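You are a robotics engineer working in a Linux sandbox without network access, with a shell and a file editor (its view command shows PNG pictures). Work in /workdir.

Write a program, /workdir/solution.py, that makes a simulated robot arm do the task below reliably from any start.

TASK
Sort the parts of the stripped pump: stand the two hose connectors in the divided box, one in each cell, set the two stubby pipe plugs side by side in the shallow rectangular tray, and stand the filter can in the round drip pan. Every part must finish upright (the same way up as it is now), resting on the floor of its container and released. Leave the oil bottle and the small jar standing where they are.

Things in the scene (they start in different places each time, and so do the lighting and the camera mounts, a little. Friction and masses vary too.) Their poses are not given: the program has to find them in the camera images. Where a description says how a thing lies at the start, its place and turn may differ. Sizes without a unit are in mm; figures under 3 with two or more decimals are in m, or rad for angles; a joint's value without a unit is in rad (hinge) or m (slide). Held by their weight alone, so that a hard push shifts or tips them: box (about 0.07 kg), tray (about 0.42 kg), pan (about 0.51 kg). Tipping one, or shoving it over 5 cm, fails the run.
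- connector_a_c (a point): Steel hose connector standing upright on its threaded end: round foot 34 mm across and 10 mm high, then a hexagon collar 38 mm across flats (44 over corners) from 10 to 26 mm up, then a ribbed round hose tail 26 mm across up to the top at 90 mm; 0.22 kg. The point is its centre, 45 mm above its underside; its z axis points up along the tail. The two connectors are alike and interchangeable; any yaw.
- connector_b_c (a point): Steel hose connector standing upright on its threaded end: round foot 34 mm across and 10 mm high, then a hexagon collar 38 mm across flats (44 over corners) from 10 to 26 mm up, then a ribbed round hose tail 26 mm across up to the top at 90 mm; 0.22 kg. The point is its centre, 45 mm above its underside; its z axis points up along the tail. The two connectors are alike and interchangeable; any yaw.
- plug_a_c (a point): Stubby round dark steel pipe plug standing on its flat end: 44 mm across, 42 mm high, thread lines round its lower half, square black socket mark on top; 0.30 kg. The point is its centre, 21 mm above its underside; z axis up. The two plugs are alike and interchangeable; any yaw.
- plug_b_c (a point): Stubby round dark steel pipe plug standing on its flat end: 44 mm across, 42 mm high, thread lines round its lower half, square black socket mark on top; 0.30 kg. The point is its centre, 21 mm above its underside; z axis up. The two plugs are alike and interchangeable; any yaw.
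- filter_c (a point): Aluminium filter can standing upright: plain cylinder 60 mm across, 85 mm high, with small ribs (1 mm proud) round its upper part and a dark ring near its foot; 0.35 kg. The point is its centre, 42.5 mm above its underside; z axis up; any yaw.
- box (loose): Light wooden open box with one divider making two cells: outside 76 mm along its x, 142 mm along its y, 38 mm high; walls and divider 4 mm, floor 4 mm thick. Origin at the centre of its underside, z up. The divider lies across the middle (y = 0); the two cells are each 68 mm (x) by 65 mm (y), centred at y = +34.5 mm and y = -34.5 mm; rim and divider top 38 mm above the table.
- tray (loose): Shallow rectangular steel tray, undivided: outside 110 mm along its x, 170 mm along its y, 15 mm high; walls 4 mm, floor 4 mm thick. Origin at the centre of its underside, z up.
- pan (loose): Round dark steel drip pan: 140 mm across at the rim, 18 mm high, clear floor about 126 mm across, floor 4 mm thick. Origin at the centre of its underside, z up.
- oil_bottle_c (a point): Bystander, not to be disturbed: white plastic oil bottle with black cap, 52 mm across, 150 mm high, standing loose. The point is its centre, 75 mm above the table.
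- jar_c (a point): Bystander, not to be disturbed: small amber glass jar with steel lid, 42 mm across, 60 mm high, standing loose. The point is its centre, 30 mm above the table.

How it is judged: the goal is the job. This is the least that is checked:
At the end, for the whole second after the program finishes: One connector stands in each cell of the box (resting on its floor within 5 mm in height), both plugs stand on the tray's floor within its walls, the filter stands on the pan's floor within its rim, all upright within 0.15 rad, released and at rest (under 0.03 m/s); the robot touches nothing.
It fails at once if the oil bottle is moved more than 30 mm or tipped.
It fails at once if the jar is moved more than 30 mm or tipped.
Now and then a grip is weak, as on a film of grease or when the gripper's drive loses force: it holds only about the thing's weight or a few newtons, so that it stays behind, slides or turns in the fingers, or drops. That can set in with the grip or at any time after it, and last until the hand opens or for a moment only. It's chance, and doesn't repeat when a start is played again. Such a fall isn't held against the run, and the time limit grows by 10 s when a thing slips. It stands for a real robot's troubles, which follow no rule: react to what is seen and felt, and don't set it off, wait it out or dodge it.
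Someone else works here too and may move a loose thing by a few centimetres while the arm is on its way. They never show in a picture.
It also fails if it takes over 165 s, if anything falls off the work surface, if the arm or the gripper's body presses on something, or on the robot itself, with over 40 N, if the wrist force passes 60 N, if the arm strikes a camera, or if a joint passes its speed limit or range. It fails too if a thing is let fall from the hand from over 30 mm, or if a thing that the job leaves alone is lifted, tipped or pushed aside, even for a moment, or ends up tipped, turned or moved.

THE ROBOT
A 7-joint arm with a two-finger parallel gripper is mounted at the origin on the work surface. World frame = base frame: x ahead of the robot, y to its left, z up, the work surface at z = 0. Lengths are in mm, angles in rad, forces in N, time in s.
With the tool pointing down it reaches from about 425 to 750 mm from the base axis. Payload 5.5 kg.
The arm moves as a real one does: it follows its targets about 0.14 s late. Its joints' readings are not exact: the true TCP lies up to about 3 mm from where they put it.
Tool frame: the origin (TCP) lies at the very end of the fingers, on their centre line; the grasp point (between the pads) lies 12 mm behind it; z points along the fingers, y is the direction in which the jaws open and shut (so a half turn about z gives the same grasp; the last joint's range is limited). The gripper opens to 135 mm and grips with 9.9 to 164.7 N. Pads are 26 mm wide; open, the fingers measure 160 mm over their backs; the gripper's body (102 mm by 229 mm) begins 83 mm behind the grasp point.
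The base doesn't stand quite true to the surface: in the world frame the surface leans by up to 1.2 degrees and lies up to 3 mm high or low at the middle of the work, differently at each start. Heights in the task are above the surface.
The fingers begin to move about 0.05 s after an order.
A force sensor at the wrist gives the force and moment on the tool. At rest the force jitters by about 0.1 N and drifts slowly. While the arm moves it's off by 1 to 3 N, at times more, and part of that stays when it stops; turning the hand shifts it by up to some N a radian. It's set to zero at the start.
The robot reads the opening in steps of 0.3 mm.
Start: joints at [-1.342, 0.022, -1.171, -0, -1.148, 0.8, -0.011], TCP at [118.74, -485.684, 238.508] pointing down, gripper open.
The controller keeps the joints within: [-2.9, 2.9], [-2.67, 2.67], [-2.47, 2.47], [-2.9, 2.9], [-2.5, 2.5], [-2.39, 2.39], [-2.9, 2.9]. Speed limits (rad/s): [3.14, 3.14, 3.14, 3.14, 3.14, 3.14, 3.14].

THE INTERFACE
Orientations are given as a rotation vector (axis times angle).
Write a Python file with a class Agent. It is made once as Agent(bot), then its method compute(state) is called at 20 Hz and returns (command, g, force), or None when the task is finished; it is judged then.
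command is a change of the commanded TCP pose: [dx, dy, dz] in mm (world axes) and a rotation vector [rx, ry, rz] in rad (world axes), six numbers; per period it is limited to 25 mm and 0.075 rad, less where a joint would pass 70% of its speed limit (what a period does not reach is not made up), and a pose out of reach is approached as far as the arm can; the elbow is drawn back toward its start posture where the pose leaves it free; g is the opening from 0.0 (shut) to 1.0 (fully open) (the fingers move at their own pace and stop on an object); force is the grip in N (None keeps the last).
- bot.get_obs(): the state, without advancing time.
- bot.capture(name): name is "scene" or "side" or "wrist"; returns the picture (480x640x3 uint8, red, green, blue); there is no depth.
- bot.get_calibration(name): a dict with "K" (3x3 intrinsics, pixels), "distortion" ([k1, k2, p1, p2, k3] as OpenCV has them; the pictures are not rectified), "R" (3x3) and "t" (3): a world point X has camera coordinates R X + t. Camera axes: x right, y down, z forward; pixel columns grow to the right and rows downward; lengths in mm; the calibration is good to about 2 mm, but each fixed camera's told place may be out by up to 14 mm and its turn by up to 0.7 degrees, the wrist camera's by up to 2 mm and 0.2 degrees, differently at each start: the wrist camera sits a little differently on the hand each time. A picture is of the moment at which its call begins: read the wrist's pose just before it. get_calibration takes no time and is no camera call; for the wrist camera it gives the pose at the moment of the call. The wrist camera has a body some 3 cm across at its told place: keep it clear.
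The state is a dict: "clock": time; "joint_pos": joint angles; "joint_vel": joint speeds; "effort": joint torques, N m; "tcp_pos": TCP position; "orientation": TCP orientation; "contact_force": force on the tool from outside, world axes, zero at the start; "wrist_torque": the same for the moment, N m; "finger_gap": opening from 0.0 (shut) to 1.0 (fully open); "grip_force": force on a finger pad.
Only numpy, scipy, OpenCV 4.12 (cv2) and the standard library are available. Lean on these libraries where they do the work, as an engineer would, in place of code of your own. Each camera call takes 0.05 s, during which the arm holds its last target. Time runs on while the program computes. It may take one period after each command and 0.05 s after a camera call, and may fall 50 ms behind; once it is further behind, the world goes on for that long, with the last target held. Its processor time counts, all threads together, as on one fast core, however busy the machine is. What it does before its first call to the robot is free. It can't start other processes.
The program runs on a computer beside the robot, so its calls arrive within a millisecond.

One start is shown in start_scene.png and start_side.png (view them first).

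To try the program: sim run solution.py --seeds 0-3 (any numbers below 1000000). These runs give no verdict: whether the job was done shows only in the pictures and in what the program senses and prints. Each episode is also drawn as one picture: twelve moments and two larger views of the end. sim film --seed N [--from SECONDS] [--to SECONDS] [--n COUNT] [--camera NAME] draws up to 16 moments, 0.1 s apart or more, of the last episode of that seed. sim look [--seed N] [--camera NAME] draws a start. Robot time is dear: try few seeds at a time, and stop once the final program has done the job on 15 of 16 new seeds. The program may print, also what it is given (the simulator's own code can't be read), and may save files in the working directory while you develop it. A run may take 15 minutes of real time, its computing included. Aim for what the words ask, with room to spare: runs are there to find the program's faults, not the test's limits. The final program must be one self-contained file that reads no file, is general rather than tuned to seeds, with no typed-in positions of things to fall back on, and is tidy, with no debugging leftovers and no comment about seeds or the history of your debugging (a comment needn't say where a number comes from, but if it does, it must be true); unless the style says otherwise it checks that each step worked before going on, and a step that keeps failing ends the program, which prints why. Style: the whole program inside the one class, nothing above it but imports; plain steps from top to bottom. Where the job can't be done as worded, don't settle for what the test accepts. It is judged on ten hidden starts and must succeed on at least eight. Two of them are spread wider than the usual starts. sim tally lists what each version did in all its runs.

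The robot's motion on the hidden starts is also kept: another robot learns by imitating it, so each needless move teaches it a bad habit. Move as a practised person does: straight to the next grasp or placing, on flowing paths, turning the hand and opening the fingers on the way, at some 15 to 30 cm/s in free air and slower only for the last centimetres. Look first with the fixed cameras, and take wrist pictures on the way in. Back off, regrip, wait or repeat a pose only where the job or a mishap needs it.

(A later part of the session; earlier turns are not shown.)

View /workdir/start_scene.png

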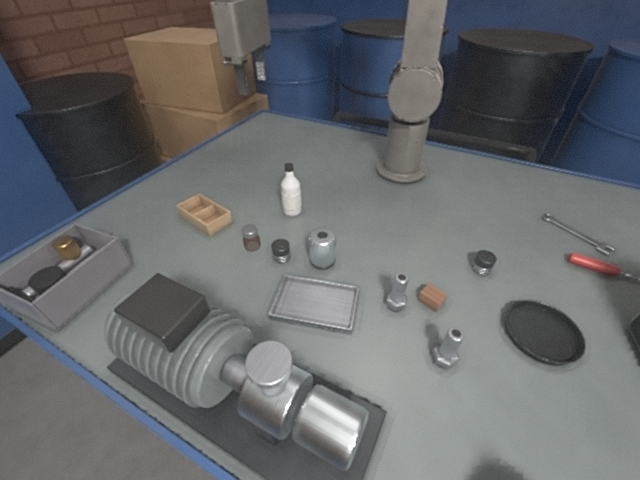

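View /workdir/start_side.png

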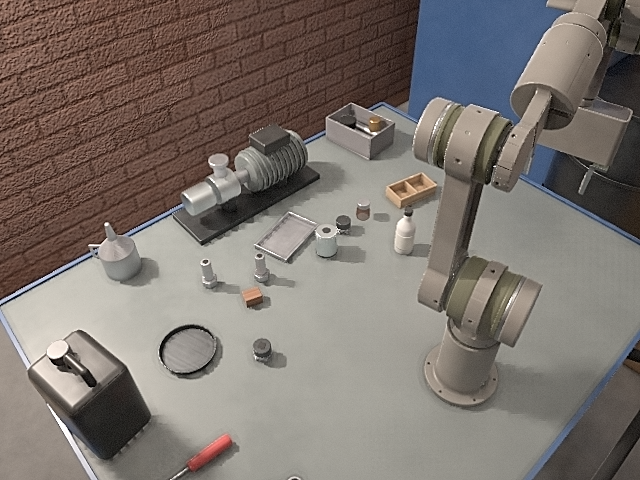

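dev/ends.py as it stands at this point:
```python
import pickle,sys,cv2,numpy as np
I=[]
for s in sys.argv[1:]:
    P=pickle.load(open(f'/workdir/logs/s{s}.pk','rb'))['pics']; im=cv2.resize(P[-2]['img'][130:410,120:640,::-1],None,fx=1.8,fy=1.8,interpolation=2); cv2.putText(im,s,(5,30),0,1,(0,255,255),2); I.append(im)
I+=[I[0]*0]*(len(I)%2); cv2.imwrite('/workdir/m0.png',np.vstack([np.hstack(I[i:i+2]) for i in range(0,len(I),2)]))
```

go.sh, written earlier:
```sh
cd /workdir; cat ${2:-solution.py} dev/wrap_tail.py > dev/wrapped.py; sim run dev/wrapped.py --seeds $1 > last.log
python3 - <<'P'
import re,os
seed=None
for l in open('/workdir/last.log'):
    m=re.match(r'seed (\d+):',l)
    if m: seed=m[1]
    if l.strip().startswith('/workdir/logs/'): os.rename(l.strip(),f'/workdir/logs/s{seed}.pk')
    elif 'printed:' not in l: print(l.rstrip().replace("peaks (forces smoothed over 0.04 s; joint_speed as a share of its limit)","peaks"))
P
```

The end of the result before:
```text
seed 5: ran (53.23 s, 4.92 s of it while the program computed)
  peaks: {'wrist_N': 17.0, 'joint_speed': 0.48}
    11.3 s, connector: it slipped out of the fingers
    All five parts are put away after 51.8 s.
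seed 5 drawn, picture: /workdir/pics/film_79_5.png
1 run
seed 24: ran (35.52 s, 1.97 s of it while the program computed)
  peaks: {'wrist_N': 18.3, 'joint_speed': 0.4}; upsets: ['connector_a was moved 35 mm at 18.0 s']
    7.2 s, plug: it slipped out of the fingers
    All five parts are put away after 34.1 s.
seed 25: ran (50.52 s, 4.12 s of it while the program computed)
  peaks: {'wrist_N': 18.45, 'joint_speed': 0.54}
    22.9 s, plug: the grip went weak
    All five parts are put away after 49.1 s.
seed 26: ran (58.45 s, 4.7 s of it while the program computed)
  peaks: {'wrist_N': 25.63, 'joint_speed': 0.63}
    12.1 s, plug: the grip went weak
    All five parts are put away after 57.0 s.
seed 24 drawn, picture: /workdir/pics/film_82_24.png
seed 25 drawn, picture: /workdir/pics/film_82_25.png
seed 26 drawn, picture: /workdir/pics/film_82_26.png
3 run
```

```bash
cd /workdir && python3 dev/ends.py 5 24 25 26; for a in "5 10 38" "24 6 12" "25 22 42" "26 11 42"; do echo == $a; python3 dev/show.py N $a | cut -c1-170; done
```

View /workdir/m0.png

```text
== 5 10 38
10.23 TRAVEL box [ 597. -154.   62.] []
10.98 DROP
11.33 ARRIVED it slipped out of the fingers room 32.0 q7 1.25 plane [-1.53, 0.35, 1.81]
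11.78 TRAVEL None [ 571. -125.  240.] [[2.93, 0.0]]
13.38 ARRIVED None room 32.0 q7 0.01 plane [-1.53, 0.35, 1.81]
13.38 FIND 16 connector 1.15 [ 513. -125.   20.] [-0.9  0.3 -0.1]
13.38 FIND 16 connector 1.0 [ 449. -105.   -2.] [0. 0. 1.]
13.38 TRAVEL None [483.  18. 190.] [[3.18, 0.0]]
16.93 ARRIVED None room 32.0 q7 -0.01 plane [-1.28, 0.36, 1.91]
16.93 SETTLE 17 True 1.87 [ 512. -125.   20.] [-0.9  0.5 -0.1]
16.93 SETTLE 17 True 1.73 [ 514. -125.   20.] [-0.9  0.3 -0.1]
16.93 SETTLE 17 True 1.35 [429. -97.  19.] [ 1.  -0.1 -0.1]
16.93 TRAVEL connector [ 463. -101.    8.] [[2.67, 0.05]]
18.82 ARRIVED None room 32.0 q7 0.27 plane [-1.67, 0.38, 1.79]
19.62 TRAVEL None [424. -37.  18.] [[4.55, -0.05]]
22.12 ARRIVED None room 32.0 q7 -1.43 plane [-1.67, 0.38, 1.79]
22.57 TOUCH None lowered 3.9
23.12 TURNED [[2.7, 0.8, 1.7, 0.0, 11.9, 8.5], [2.7, 0.0, 0.1, 4.0, 12.1, 0.0], [2.7, 0.6, 1.7, 0.5, 11.0, 4.8], [5.8, -0.8, -1.7, 0.0, 11.9, 29.8], [5.8, -0.0, -0.1, 4.0
23.12 TRAVEL connector [433. -36.  14.] [[4.7, 0.48]]
24.43 ARRIVED None room 32.0 q7 -2.19 plane [-1.67, 0.38, 1.79]
25.23 TRAVEL None [426. -35.  55.] [[1.06, -1.05]]
29.48 ARRIVED None room 32.0 q7 0.78 plane [-1.67, 0.38, 1.79]
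29.57 TOUCH None lowered -0.2
30.23 TURNED [[-1.6, 0.8, 1.5, 0.0, 17.6, 20.9], [-1.6, -0.0, -0.0, 4.0, 78.6, 0.5], [-1.6, 0.5, 1.5, 0.5, 46.6, 0.8], [1.6, -0.8, -1.5, 0.0, 17.6, 0.2], [1.6, 0.0, 0.0, 
30.23 TRAVEL connector [421. -42.  52.] []
32.12 ARRIVED None room 73.4 q7 1.93 plane [-2.08, 0.38, 1.66]
32.42 TRAVEL box [ 602. -156.   58.] []
34.33 ARRIVED None room 29.7 q7 1.81 plane [-2.01, 0.41, 1.65]
34.73 TOUCH None lowered 5.9
35.38 TRAVEL plug [534.  65.  15.] []
37.27 ARRIVED None room 38.1 q7 2.02 plane [-0.97, 0.32, 1.93]
37.58 TRAVEL tray [435. 409.  30.] []
== 24 6 12
6.87 DROP
7.17 ARRIVED it slipped out of the fingers room 50.8 q7 0.68 plane [1.0, 0.35, 0.58]
7.52 TRAVEL plug [618.  63.  19.] []
8.47 ARRIVED None room 2.3 q7 0.66 plane [2.55, 0.35, 0.91]
8.77 TRAVEL tray [633.   4.  30.] []
10.02 ARRIVED None room 47.6 q7 0.56 plane [2.73, 0.4, 0.92]
10.72 TOUCH None lowered 9.4
11.32 TRAVEL plug [ 631. -255.   15.] []
== 25 22 42
22.73 DROP
22.88 ARRIVED the grip went weak room 30.5 q7 -0.83 plane [1.76, -0.79, -0.29]
22.88 TRAVEL None [516.  59.  24.] [[3.97, 0.0]]
23.02 ARRIVED it slipped out of the fingers room 30.5 q7 -0.71 plane [1.76, -0.79, -0.29]
23.43 TRAVEL None [572.  81. 240.] [[3.28, 0.0]]
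24.43 ARRIVED None room 30.5 q7 -0.02 plane [1.76, -0.79, -0.29]
24.43 FIND 32 plug 1.73 [522.  95.  25.] [-0.7  0.7 -0. ]
24.43 FIND 32 plug 1.69 [514.  89.  23.] [-0.4  0.9  0. ]
24.43 TRAVEL None [518. -19. 190.] [[3.1, 0.0]]
27.17 ARRIVED None room 30.5 q7 -0.01 plane [1.64, -0.82, -0.29]
27.17 SETTLE 33 True 3.25 [530. 122.  24.] [-0.9 -0.4 -0. ]
27.17 SETTLE 33 True 3.19 [529. 121.  24.] [-0.9 -0.4  0. ]
27.17 SETTLE 33 True 3.03 [521.  95.  24.] [-0.7  0.7 -0. ]
27.17 TRAVEL plug [511. 113.  17.] [[3.58, 0.01]]
29.03 ARRIVED None room 30.5 q7 -0.24 plane [1.2, -0.79, -0.31]
29.83 TRAVEL None [471.  93.  22.] [[4.84, -0.01]]
31.64 ARRIVED None room 30.5 q7 -1.48 plane [1.2, -0.79, -0.31]
32.09 TOUCH None lowered 4.0
32.69 TURNED [[-2.7, 0.8, 1.6, 0.0, 18.1, 4.7], [-2.7, 0.0, 0.0, 4.0, 19.8, 0.0], [0.4, -0.8, -1.6, 0.0, 18.1, 26.1], [0.4, -0.0, -0.0, 4.0, 19.8, 21.7]]
32.69 TRAVEL plug [471.  99.  19.] [[4.82, 0.8]]
34.34 ARRIVED None room 30.5 q7 -2.25 plane [1.44, -0.68, -0.31]
35.14 TRAVEL None [455. 102.  23.] [[2.36, -0.8]]
38.37 ARRIVED None room 30.5 q7 0.6 plane [1.44, -0.68, -0.31]
38.82 TOUCH None lowered 7.8
39.42 TURNED [[-1.5, 0.8, 1.6, 0.0, 35.6, 0.8], [-1.5, 0.0, 0.0, 4.0, 35.8, 0.4], [1.7, -0.8, -1.6, 0.0, 35.6, 0.3], [1.7, -0.0, -0.0, 4.0, 35.8, 0.5]]
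39.42 TRAVEL plug [459.  97.  18.] []
41.02 ARRIVED None room 54.0 q7 0.96 plane [1.27, -0.67, -0.31]
41.32 TRAVEL tray [631.  50.  24.] []
== 26 11 42
11.96 DROP
12.11 ARRIVED the grip went weak room 39.4 q7 1.16 plane [-1.29, -0.32, -0.5]
12.11 TRAVEL None [593. 335.  55.] [[2.43, 0.0]]
12.31 ARRIVED it slipped out of the fingers room 39.4 q7 1.26 plane [-1.29, -0.32, -0.5]
12.66 TRAVEL None [552. 336. 240.] [[3.69, 0.0]]
14.21 ARRIVED None room 39.4 q7 0.03 plane [-1.29, -0.32, -0.5]
14.21 FIND 15 plug 1.71 [579. 255.  20.] [ 1.  -0.2  0. ]
14.21 FIND 15 plug 1.6 [579. 250.  21.] [ 1. -0. -0.]
14.21 TRAVEL None [637. 127. 190.] [[3.34, 0.0]]
17.25 ARRIVED None room 39.4 q7 -0.01 plane [-1.01, -0.54, -0.26]
17.25 SETTLE 16 True 3.45 [579. 253.  20.] [ 1.  -0.1  0. ]
17.25 SETTLE 16 True 3.43 [579. 252.  20.] [ 1.  -0.1  0. ]
17.25 SETTLE 16 True 2.46 [582. 262.  21.] [ 0.9 -0.4 -0. ]
17.25 TRAVEL plug [599. 250.  13.] [[3.01, 0.01]]
19.02 ARRIVED None room 39.4 q7 0.52 plane [-0.58, -0.49, -0.23]
19.82 TRAVEL None [619. 310.  19.] [[5.61, -0.01]]
23.39 ARRIVED None room 39.4 q7 -1.99 plane [-0.58, -0.49, -0.23]
23.74 TOUCH None lowered 2.6
24.34 TURNED [[-0.1, 0.8, 1.5, 0.0, -10.0, 31.9], [-0.1, -0.0, -0.0, 4.0, 5.7, 21.4], [3.0, -0.8, -1.5, 0.0, -10.0, 10.4], [3.0, 0.0, 0.0, 4.0, 5.7, 0.1]]
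24.34 TRAVEL plug [623. 307.  15.] [[5.58, -0.79]]
25.89 ARRIVED None room 39.4 q7 -1.24 plane [-0.58, -0.49, -0.23]
26.69 TRAVEL None [623. 327.  19.] [[2.62, 0.79]]
30.7 ARRIVED None room 39.4 q7 1.79 plane [-0.17, -0.84, 0.15]
31.0 TOUCH None lowered 5.0
31.6 TURNED [[2.4, 0.8, 1.6, 0.0, 14.9, 0.5], [2.4, 0.0, 0.0, 4.0, 26.0, 0.8], [5.6, -0.8, -1.6, 0.0, 14.9, 0.5], [5.6, -0.0, -0.0, 4.0, 26.0, 1.3]]
31.6 TRAVEL plug [617. 329.  16.] []
33.15 ARRIVED None room 47.8 q7 0.99 plane [-0.61, -0.82, -0.06]
33.45 TRAVEL tray [525. 454.  20.] []
35.05 ARRIVED None room 30.1 q7 1.61 plane [-0.74, -0.6, -0.23]
35.35 TOUCH None lowered 4.3
35.95 TRAVEL connector [326. 350.  54.] []
37.9 ARRIVED None room 81.7 q7 1.73 plane [-0.54, -0.33, -0.35]
38.2 TRAVEL box [ 525. -457.   63.] []
```

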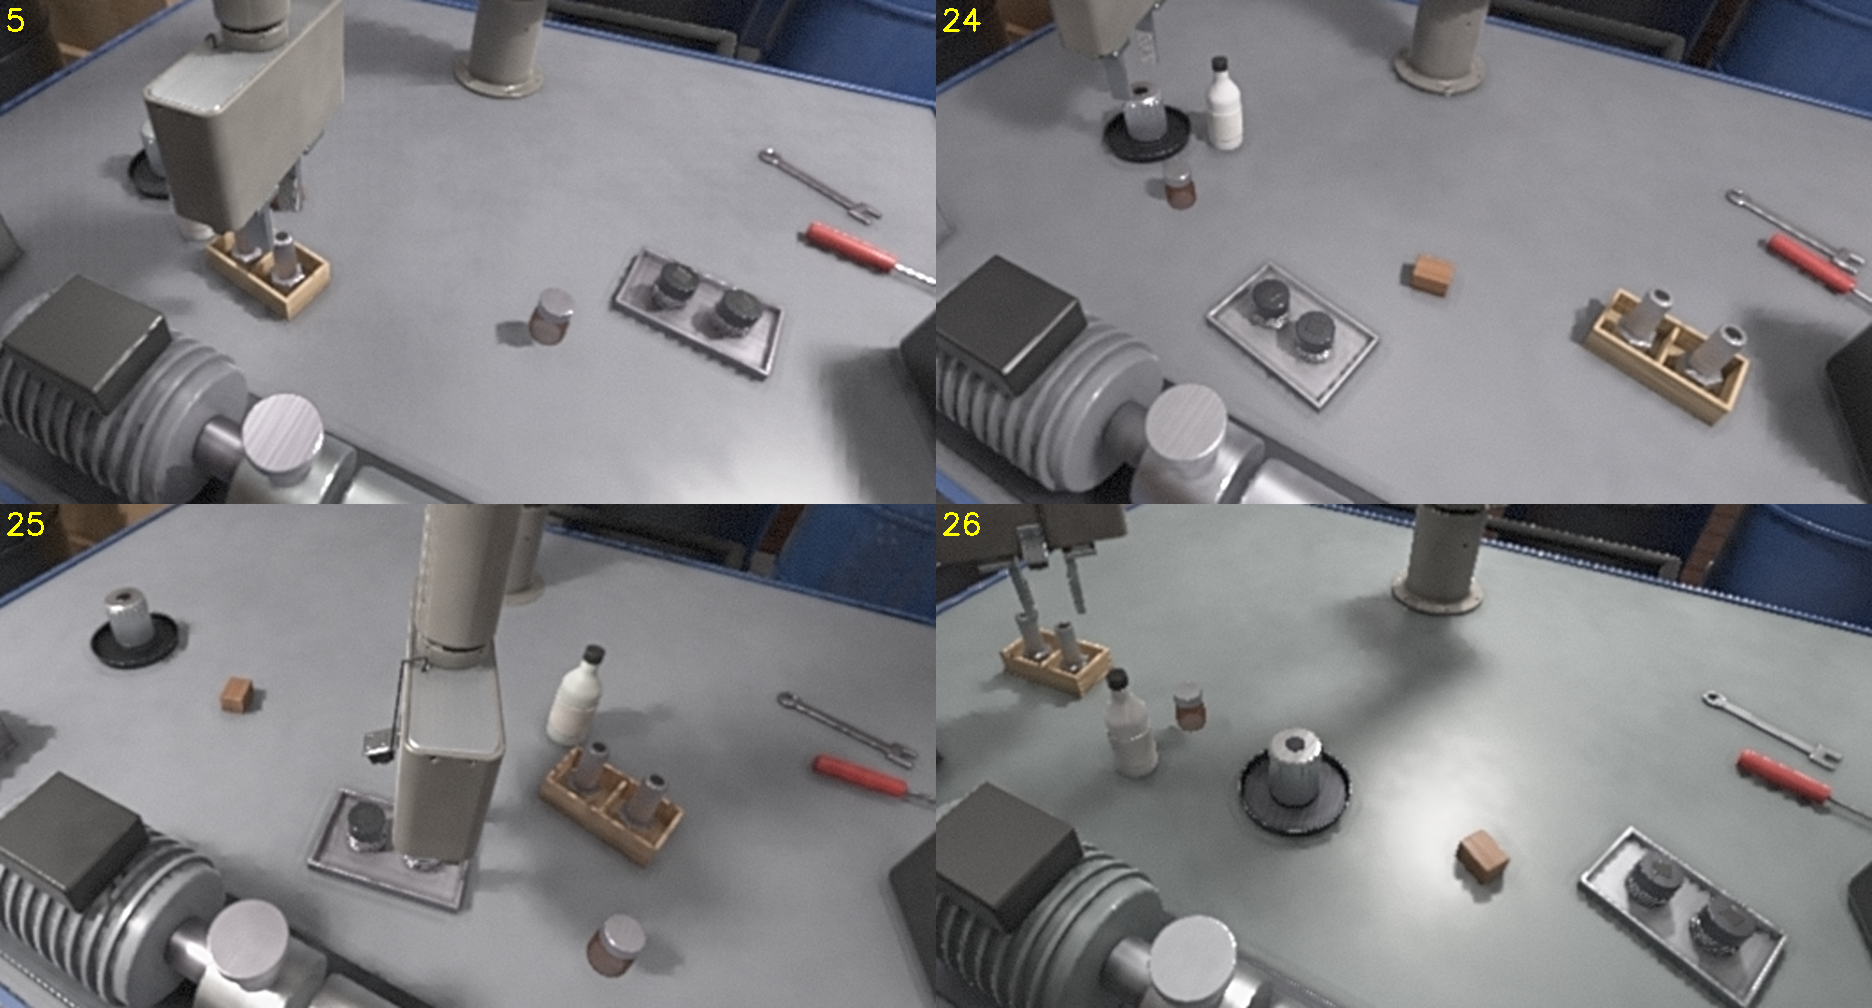

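```bash
cd /workdir && python3 - <<'E'
import pickle,cv2,numpy as np
I=[]
for s,t in ((25,39.5),(25,99),(26,31.7),(26,35.4)):
    P=[p for p in pickle.load(open(f'logs/s{s}.pk','rb'))['pics'] if p['name']=='wrist']
    p=next((p for p in P if p['obs']['clock']>t and any(f[0]=='plug' for f in p['fits'])),P[-1]); I.append(p['img'][...,::-1])
cv2.imwrite('m.png',np.vstack([np.hstack(I[:2]),np.hstack(I[2:])]))
E
bash dev/go.sh 27-29 "filter=70"
```

View /workdir/m.png

```text
seed 27: ran (48.89 s, 4.54 s of it while the program computed)
  peaks: {'wrist_N': 19.54, 'joint_speed': 0.7}; upsets: ['connector_a was moved 32 mm at 4.6 s']
    23.8 s, filter: the grip went weak
    All five parts are put away after 47.5 s.
seed 28: ran (34.77 s, 2.12 s of it while the program computed)
  peaks: {'wrist_N': 15.93, 'joint_speed': 0.27}
    6.7 s, filter: the grip went weak
    All five parts are put away after 33.4 s.
seed 29: ran (40.82 s, 4.37 s of it while the program computed)
  peaks: {'wrist_N': 14.42, 'joint_speed': 0.33}
    29.0 s, filter: the grip went weak
    All five parts are put away after 39.4 s.
seed 27 drawn, picture: /workdir/pics/film_85_27.png
seed 28 drawn, picture: /workdir/pics/film_85_28.png
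seed 29 drawn, picture: /workdir/pics/film_85_29.png
3 run
```

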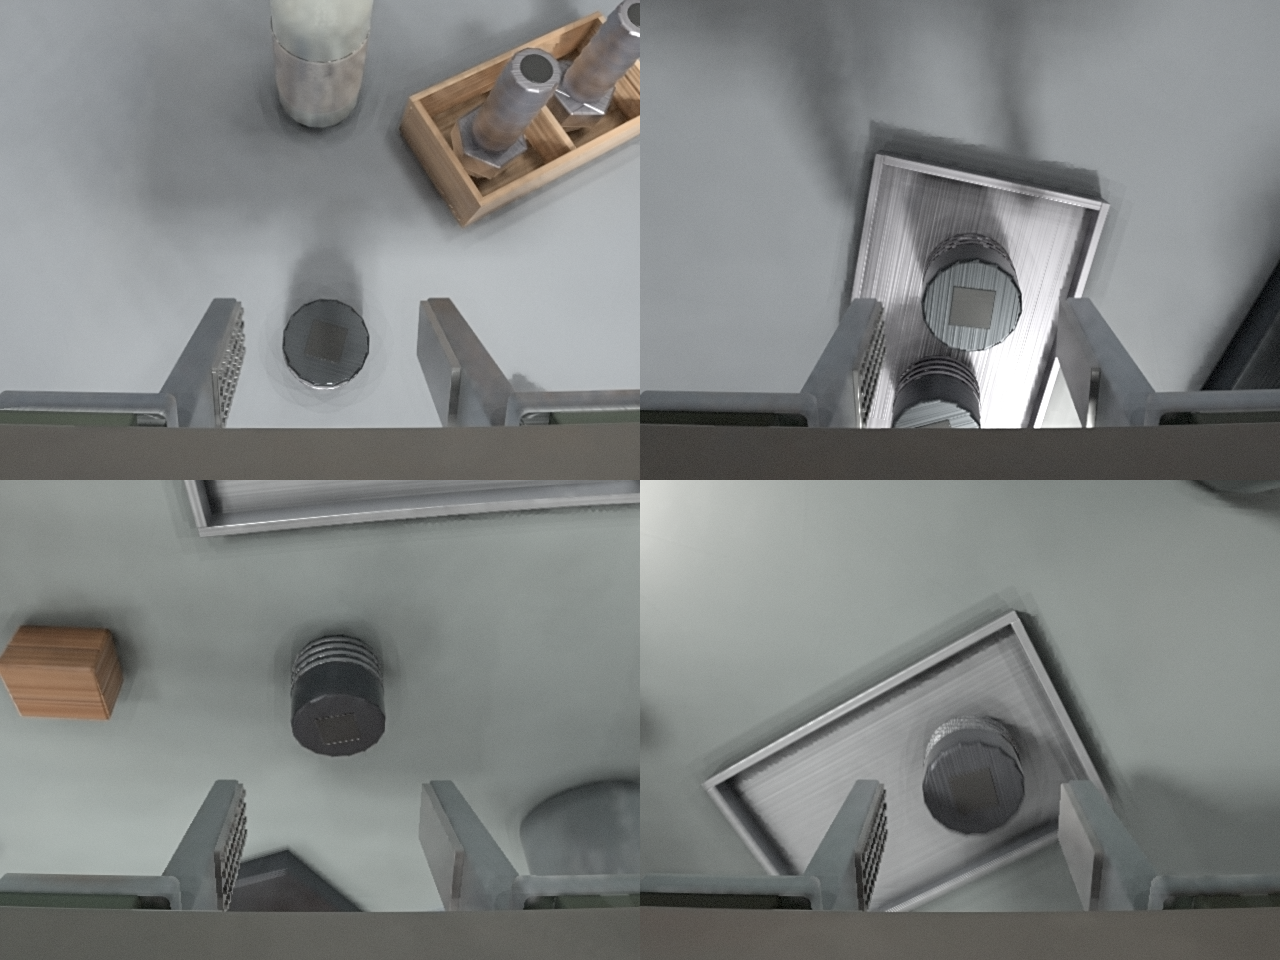

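```bash
cd /workdir && python3 dev/ends.py 27 28 29; for a in "27 23 42" "28 6 12" "29 28 42"; do echo == $a; python3 dev/show.py N $a | cut -c1-220; done; python3 dev/show.py g 27 22 48; sim tally | tail -5
```

View /workdir/m0.png

View /workdir/m.png

```text
== 27 23 42
23.62 DROP
23.77 ARRIVED the grip went weak room 44.9 q7 -0.02 plane [2.62, 1.12, 0.98]
23.77 TRAVEL None [598. 246. 101.] [[3.49, 0.0]]
23.97 ARRIVED it slipped out of the fingers room 44.9 q7 0.05 plane [2.62, 1.12, 0.98]
24.37 TRAVEL None [598. 248. 240.] [[3.53, 0.0]]
25.17 ARRIVED None room 44.9 q7 -0.01 plane [2.62, 1.12, 0.98]
25.17 FIND 27 filter 1.15 [598. 269.  36.] [-0.  1.  0.]
25.17 FIND 27 filter 1.04 [608. 270.  36.] [-0.2  1.   0. ]
25.17 TRAVEL None [646. 191. 190.] [[3.43, 0.0]]
27.58 ARRIVED None room 44.9 q7 -0.01 plane [2.35, 1.07, 0.92]
27.58 SETTLE 28 True 2.11 [599. 268.  37.] [-0.  1. -0.]
27.58 SETTLE 28 True 2.01 [608. 269.  37.] [-0.2  1.  -0. ]
27.58 SETTLE 28 True 1.94 [577. 305.  39.] [ 1.   0.1 -0.1]
27.58 TRAVEL filter [599. 306.  30.] [[4.72, -0.54]]
30.17 ARRIVED None room 44.9 q7 -0.91 plane [3.48, 1.13, 1.06]
30.97 TRAVEL None [384. 346.  48.] [[2.88, 1.05]]
34.69 ARRIVED None room 44.9 q7 2.18 plane [3.48, 1.13, 1.06]
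35.04 TOUCH None lowered -0.4
35.69 TURNED [[1.6, 0.8, 1.6, 0.0, -10.0, 27.3], [1.6, 0.0, 0.0, 4.0, 42.4, 1.1], [1.6, 0.5, 1.6, 0.5, 30.3, 24.5], [4.7, -0.8, -1.6, 0.0, -10.0, 6.4], [4.7, -0.0, -0.0, 4.0, 42.4, 0.5], [4.7, -0.5, -1.6, 0.5, 30.3, 3.6]
35.69 TRAVEL filter [383. 346.  55.] []
37.59 ARRIVED None room 61.5 q7 0.98 plane [3.8, 1.28, 1.14]
37.89 TRAVEL pan [541. 438.  69.] []
39.94 ARRIVED None room 43.0 q7 0.93 plane [3.53, 1.19, 1.08]
40.39 TOUCH None lowered 3.8
40.99 TRAVEL connector [452. 230.  60.] []
== 28 6 12
6.52 DROP
6.67 ARRIVED the grip went weak room 32.1 q7 0.89 plane [-0.04, -0.03, -0.41]
6.67 TRAVEL None [454.  30.  56.] [[2.37, 0.0]]
6.82 ARRIVED it slipped out of the fingers room 32.1 q7 0.83 plane [-0.04, -0.03, -0.41]
6.97 TRAVEL filter [447.   6.  50.] []
8.07 ARRIVED None room 35.1 q7 0.7 plane [-0.56, 0.08, -0.6]
8.37 TRAVEL pan [476. 484.  57.] []
11.27 ARRIVED None room 36.8 q7 -0.53 plane [0.15, 0.25, -0.28]
11.52 TOUCH None lowered 0.7
== 29 28 42
28.11 TRAVEL pan [ 446. -377.   65.] []
28.81 DROP
28.96 ARRIVED the grip went weak room 100.0 q7 -1.59 plane [1.4, 1.26, -1.15]
28.96 TRAVEL None [ 441. -193.   86.] [[4.37, 0.0]]
29.16 ARRIVED it slipped out of the fingers room 100.0 q7 -1.67 plane [1.69, 1.26, -1.19]
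29.26 TRAVEL None [ 442. -193.  240.] [[2.73, 0.0]]
31.31 ARRIVED None room 100.0 q7 -0.04 plane [1.69, 1.26, -1.19]
31.31 FIND 33 filter 1.87 [ 428. -175.   -4.] [0. 0. 1.]
31.31 FIND 33 filter 1.44 [ 429. -175.   80.] [ 0.  0. -1.]
31.31 TRAVEL None [460. -49. 190.] [[3.03, 0.0]]
34.46 ARRIVED None room 100.0 q7 -0.01 plane [1.56, 1.32, -1.16]
34.46 SETTLE 34 True 3.61 [ 429. -179.   -6.] [0. 0. 1.]
34.46 SETTLE 34 True 2.65 [ 430. -179.   78.] [ 0.  0. -1.]
34.46 SETTLE 34 True 1.31 [ 394. -188.   33.] [ 1.   0.2 -0. ]
34.46 TRAVEL filter [ 428. -176.   52.] []
36.32 ARRIVED None room 72.1 q7 -0.29 plane [0.85, 1.86, -1.16]
36.62 TRAVEL pan [ 446. -377.   63.] []
38.37 ARRIVED None room 100.0 q7 -0.6 plane [1.06, 1.74, -1.2]
38.72 TOUCH None lowered 2.8
version 14, dev/wrapped.py: 4 runs, on seeds 20-23; peak wrist force 23 N, highest fall 0 mm, largest shift of a thing to be left alone 0 mm
version 15, dev/wrapped.py: 1 runs, on seeds 5; peak wrist force 17 N, highest fall 21 mm, largest shift of a thing to be left alone 0 mm
version 16, dev/wrapped.py: 3 runs, on seeds 24-26; peak wrist force 26 N, highest fall 35 mm, largest shift of a thing to be left alone 1 mm
version 17, dev/wrapped.py: 3 runs, on seeds 27-29; peak wrist force 20 N, highest fall 84 mm, largest shift of a thing to be left alone 0 mm
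The program as it stands hasn't run.
```

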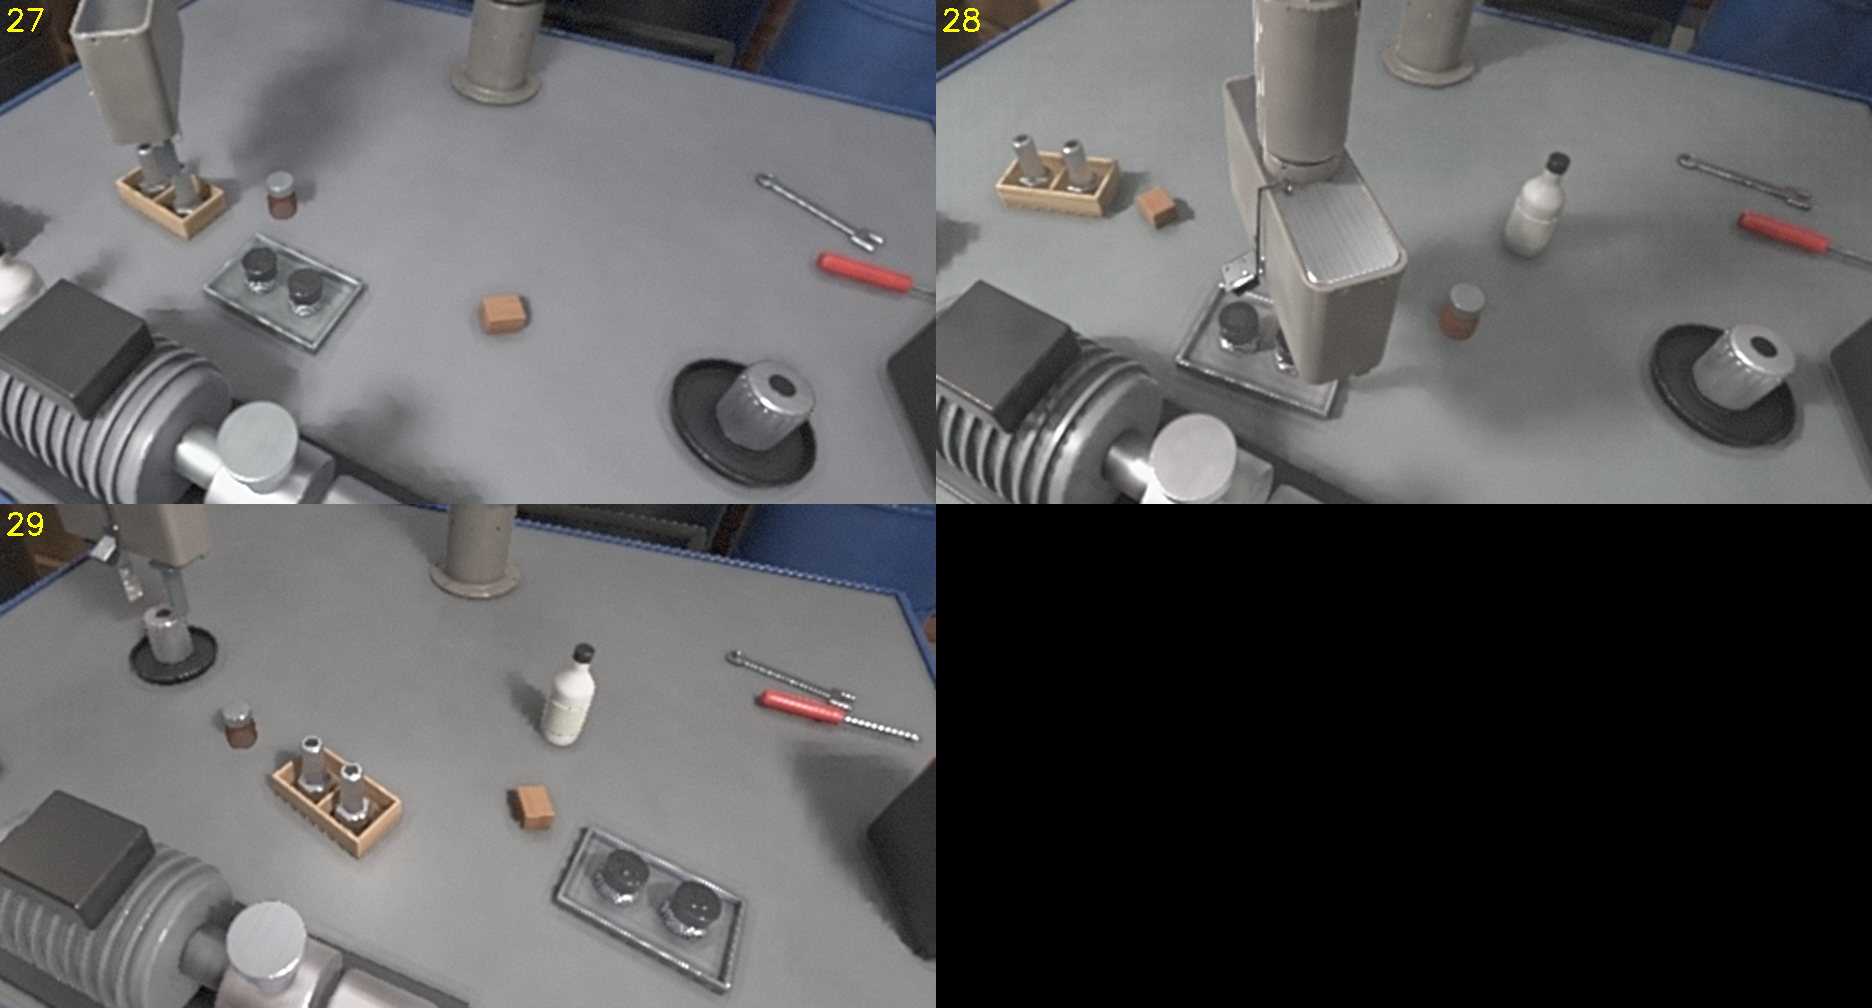

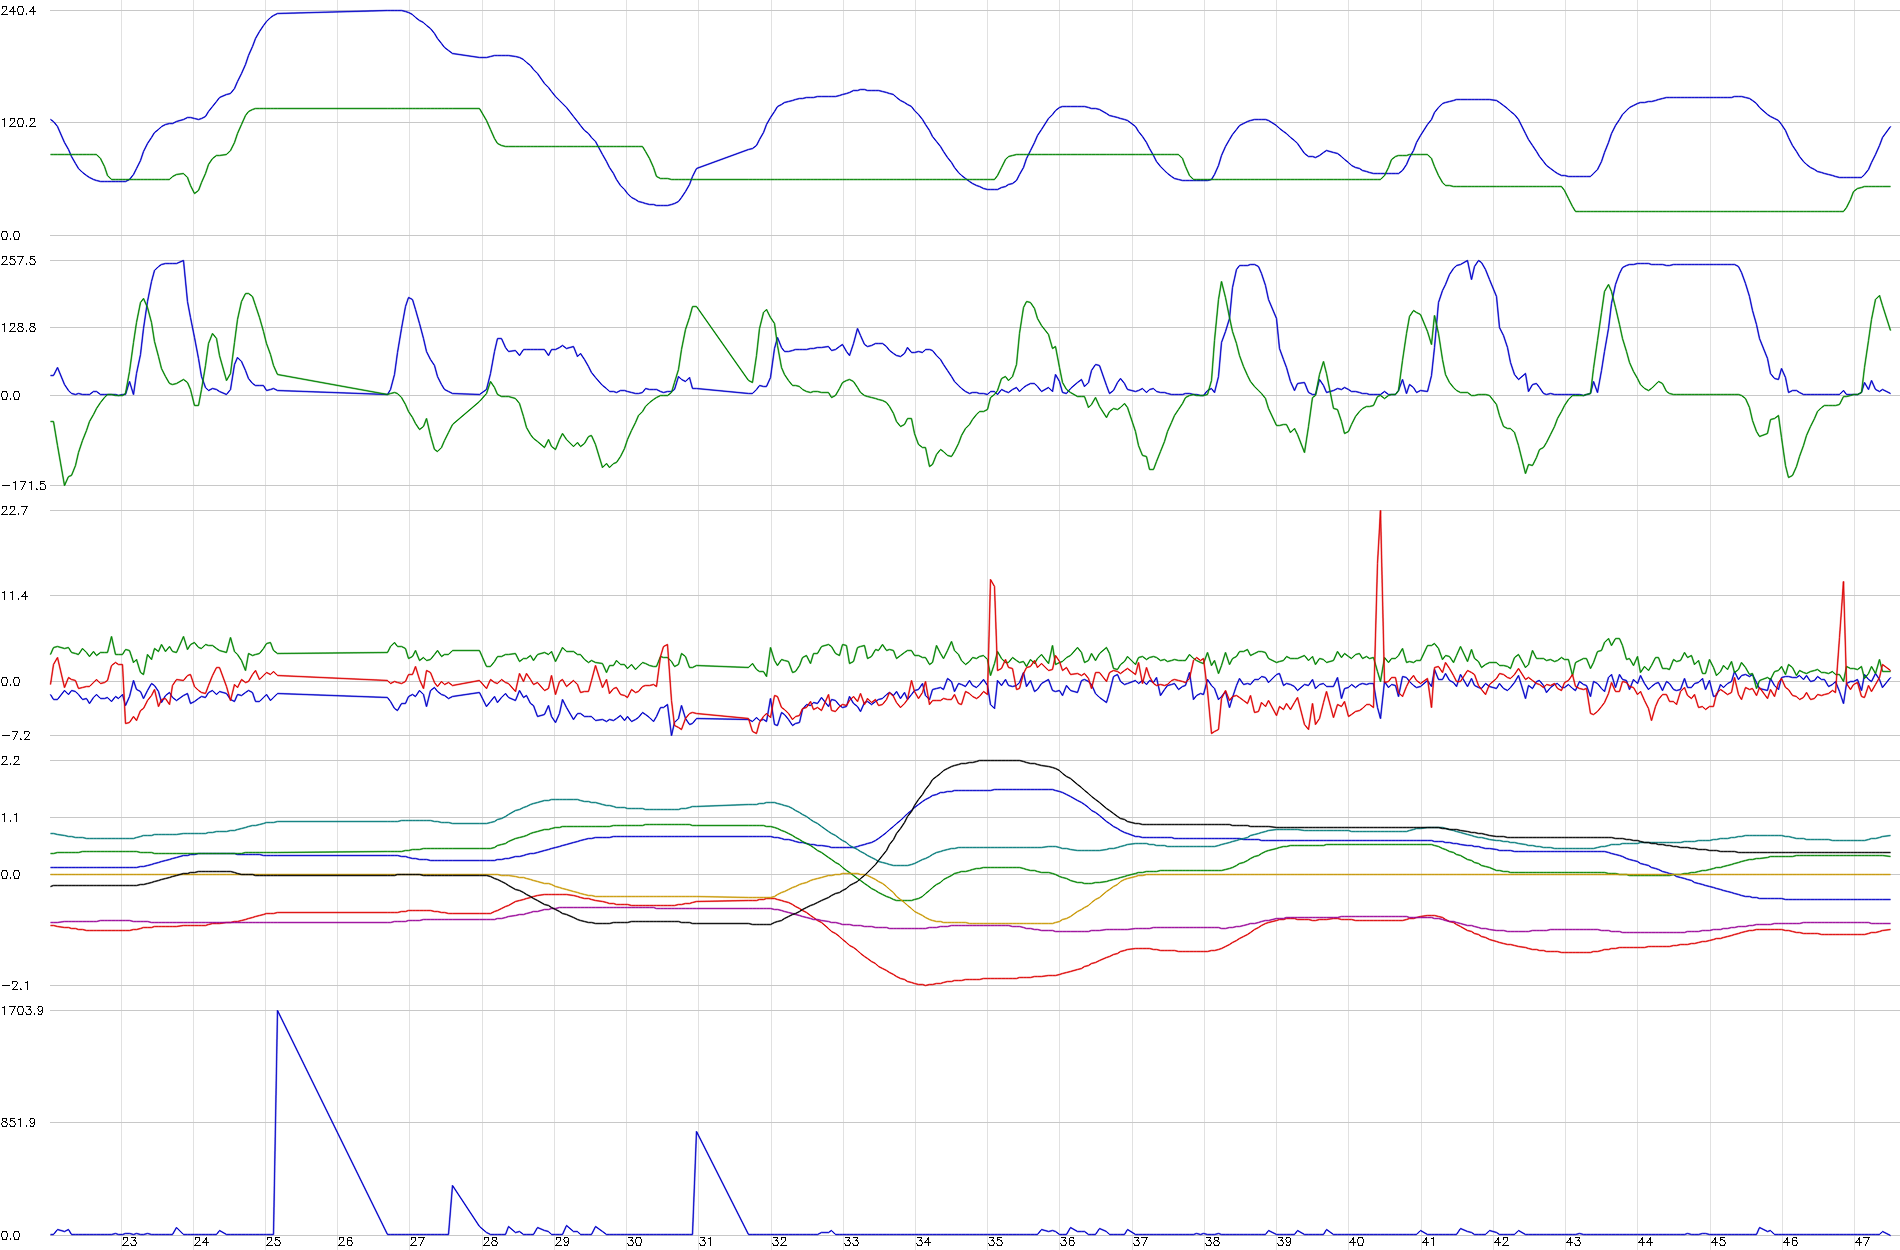

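```bash
cd /workdir && for s in 24 25 26; do echo == $s; python3 dev/show.py f $s 7 99; done; sim film --seed 26 --from 11.9 --to 13.4 --n 12
```

```text
== 24
10.72 [633.    4.4  20.9] [632.9   4.2  21.2   2.6   0. ] [-3.5 -0.3 13.6] 43.6 28
10.77 [633.    4.4  20.9] [632.9   4.2  21.2   2.6   0. ] [-4.3 -0.3 18.9] 43.6 28
16.22 [645.4  70.2  27.4] [645.4  70.   27.7   1.6   0. ] [-1.2 -2.2 10.5] 43.6 28
16.27 [645.6  70.3  27.3] [645.4  70.   27.7   1.6   0. ] [-2.6 -2.2 16.2] 43.6 28
21.82 [477.6 450.1  70.4] [477.6 450.2  70.7   1.9   0. ] [-2.6  1.9 15.1] 25.5 28
21.87 [477.6 450.4  70.3] [477.6 450.2  70.7   1.9   0. ] [-2.7 -1.5 17.5] 25.5 28
26.97 [460.8 384.   71.8] [460.7 384.   72.1   1.9   0. ] [ 0.7 -0.9 13.6] 25.5 28
27.02 [460.9 384.1  71.8] [460.7 384.   72.1   1.9   0. ] [-1.3 -3.  19.7] 25.5 28
29.72 [555.8 262.3  66.2] [551.6 247.3 105.3   1.9   0. ] [ 0.5  2.4 -7. ] 59.6 28
29.77 [554.1 259.7  73.7] [549.5 237.2 115.3   1.9   0. ] [ 0.   2.1 -7.1] 59.6 28
29.82 [552.8 255.5  83.7] [546.9 224.9 125.3   1.9   0. ] [ 1.7  3.5 -7. ] 59.6 28
33.42 [ 432.3 -342.1   51.4] [ 432.6 -341.2   51.7    1.9    0. ] [-2.8  0.5 18.7] 59.6 28
33.47 [ 432.4 -342.2   51.4] [ 432.6 -341.2   51.7    1.9    0. ] [-6.5  1.7 26.1] 59.6 28
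== 25
4.97 [ 377.5 -328.3   69.9] [ 390.7 -347.4  101.2    1.8    0. ] [-2.6  2.3 -6.1] 59.6 28
6.92 [ 480.6 -461.2   56.6] [ 480.6 -460.3   56.9    1.8    0. ] [-1.6  1.6 18.3] 59.6 28
6.97 [ 480.7 -461.3   56.6] [ 480.6 -460.3   56.9    1.8    0. ] [-2.4  3.7 22.7] 59.6 28
13.47 [463.7 316.9  60.2] [463.1 317.3  60.5   3.    0. ] [ 1.9 -1.7 12.2] 25.5 28
13.53 [464.1 317.2  60. ] [463.1 317.3  60.5   3.    0. ] [ 1.1 -2.7 16.8] 25.5 28
18.57 [443.8 254.   61.9] [443.4 254.5  62.2   4.1   0. ] [-1.1 -2.5 17.8] 25.5 28
18.62 [444.  254.2  61.8] [443.4 254.5  62.2   4.1   0. ] [-2.8 -3.  25.3] 25.5 28
32.09 [471.6  93.6  18.3] [471.5  93.4  18.6   4.8  -0. ] [-2.4 -2.1 17.2] 43.6 28
32.14 [471.8  93.5  18.1] [471.5  93.4  18.6   4.8  -0. ] [-3.2 -1.3 22.7] 43.6 28
41.62 [462.2  92.4  32.3] [485.1  88.   64.4   2.4  -0. ] [-2.6 -1.5 -6.4] 43.6 28
43.27 [630.8  42.9  19.1] [629.5  45.3  19.4   2.5  -0. ] [-3.  -1.2 18.4] 43.6 28
43.32 [631.2  43.   19. ] [629.5  45.3  19.4   2.5  -0. ] [-1.9  0.2 18.2] 43.6 28
48.42 [616.8 111.1  19.4] [615.8 111.7  19.7   2.   -0. ] [-2.4  0.6 16.3] 43.6 28
48.47 [616.9 111.1  19.3] [615.8 111.7  19.7   2.   -0. ] [-3.1  0.1 21.1] 43.6 28
== 26
8.26 [561.9  -5.9  52.4] [561.7  -6.1  52.7   3.6   0. ] [-3.4  1.1 20.5] 59.6 28
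8.31 [561.9  -5.9  52.4] [561.7  -6.1  52.7   3.6   0. ] [-5.7  1.5 26.5] 59.6 28
11.16 [592.4 135.7  22.8] [590.8 143.2  58.2   2.7   0. ] [ 1.7 -0.7 -6.9] 43.6 28
23.74 [618.6 309.8  15.2] [618.6 309.7  15.5   5.6  -0. ] [-0.5 -4.3 16.1] 43.6 28
23.79 [618.9 309.9  15.1] [618.6 309.7  15.5   5.6  -0. ] [-2.7 -2.  18.1] 43.6 28
31.0 [624.3 325.   16. ] [622.8 326.8  16.3   2.6   0.8] [-2.9 -0.4 13. ] 43.6 28
31.05 [625.  324.9  15.9] [622.8 326.8  16.3   2.6   0.8] [-3.8 -0.5 18.4] 43.6 28
35.35 [523.9 449.1  14.9] [523.1 449.2  15.2   2.2   0. ] [-4.1 -1.8 15.4] 43.6 28
35.4 [524.  449.1  14.9] [523.1 449.2  15.2   2.2   0. ] [-3.  -1.6 15.4] 43.6 28
42.8 [ 521.6 -478.4   63. ] [ 520.5 -478.    63.3    2.2    0. ] [-3.7  3.1 24.9] 25.5 28
42.85 [ 521.9 -478.6   62.9] [ 520.5 -478.    63.3    2.2    0. ] [-4.6  3.7 33.7] 25.5 28
49.75 [498.8 391.7  15.2] [497.2 392.6  15.5   4.1   0. ] [ 0.2  0.8 11.6] 43.6 28
49.8 [498.9 391.7  15.2] [497.2 392.6  15.5   4.1   0. ] [-2.5 -1.6 17.8] 43.6 28
56.3 [ 515.5 -404.3   61.1] [ 514.9 -403.1   61.4    4.     0. ] [-2.7  0.9 16.3] 25.5 28
56.35 [ 515.6 -404.3   61. ] [ 514.9 -403.1   61.4    4.     0. ] [-4.5  1.7 24.1] 25.5 28
picture: /workdir/pics/part_1_26.png
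```

View /workdir/pics/part_1_26.png

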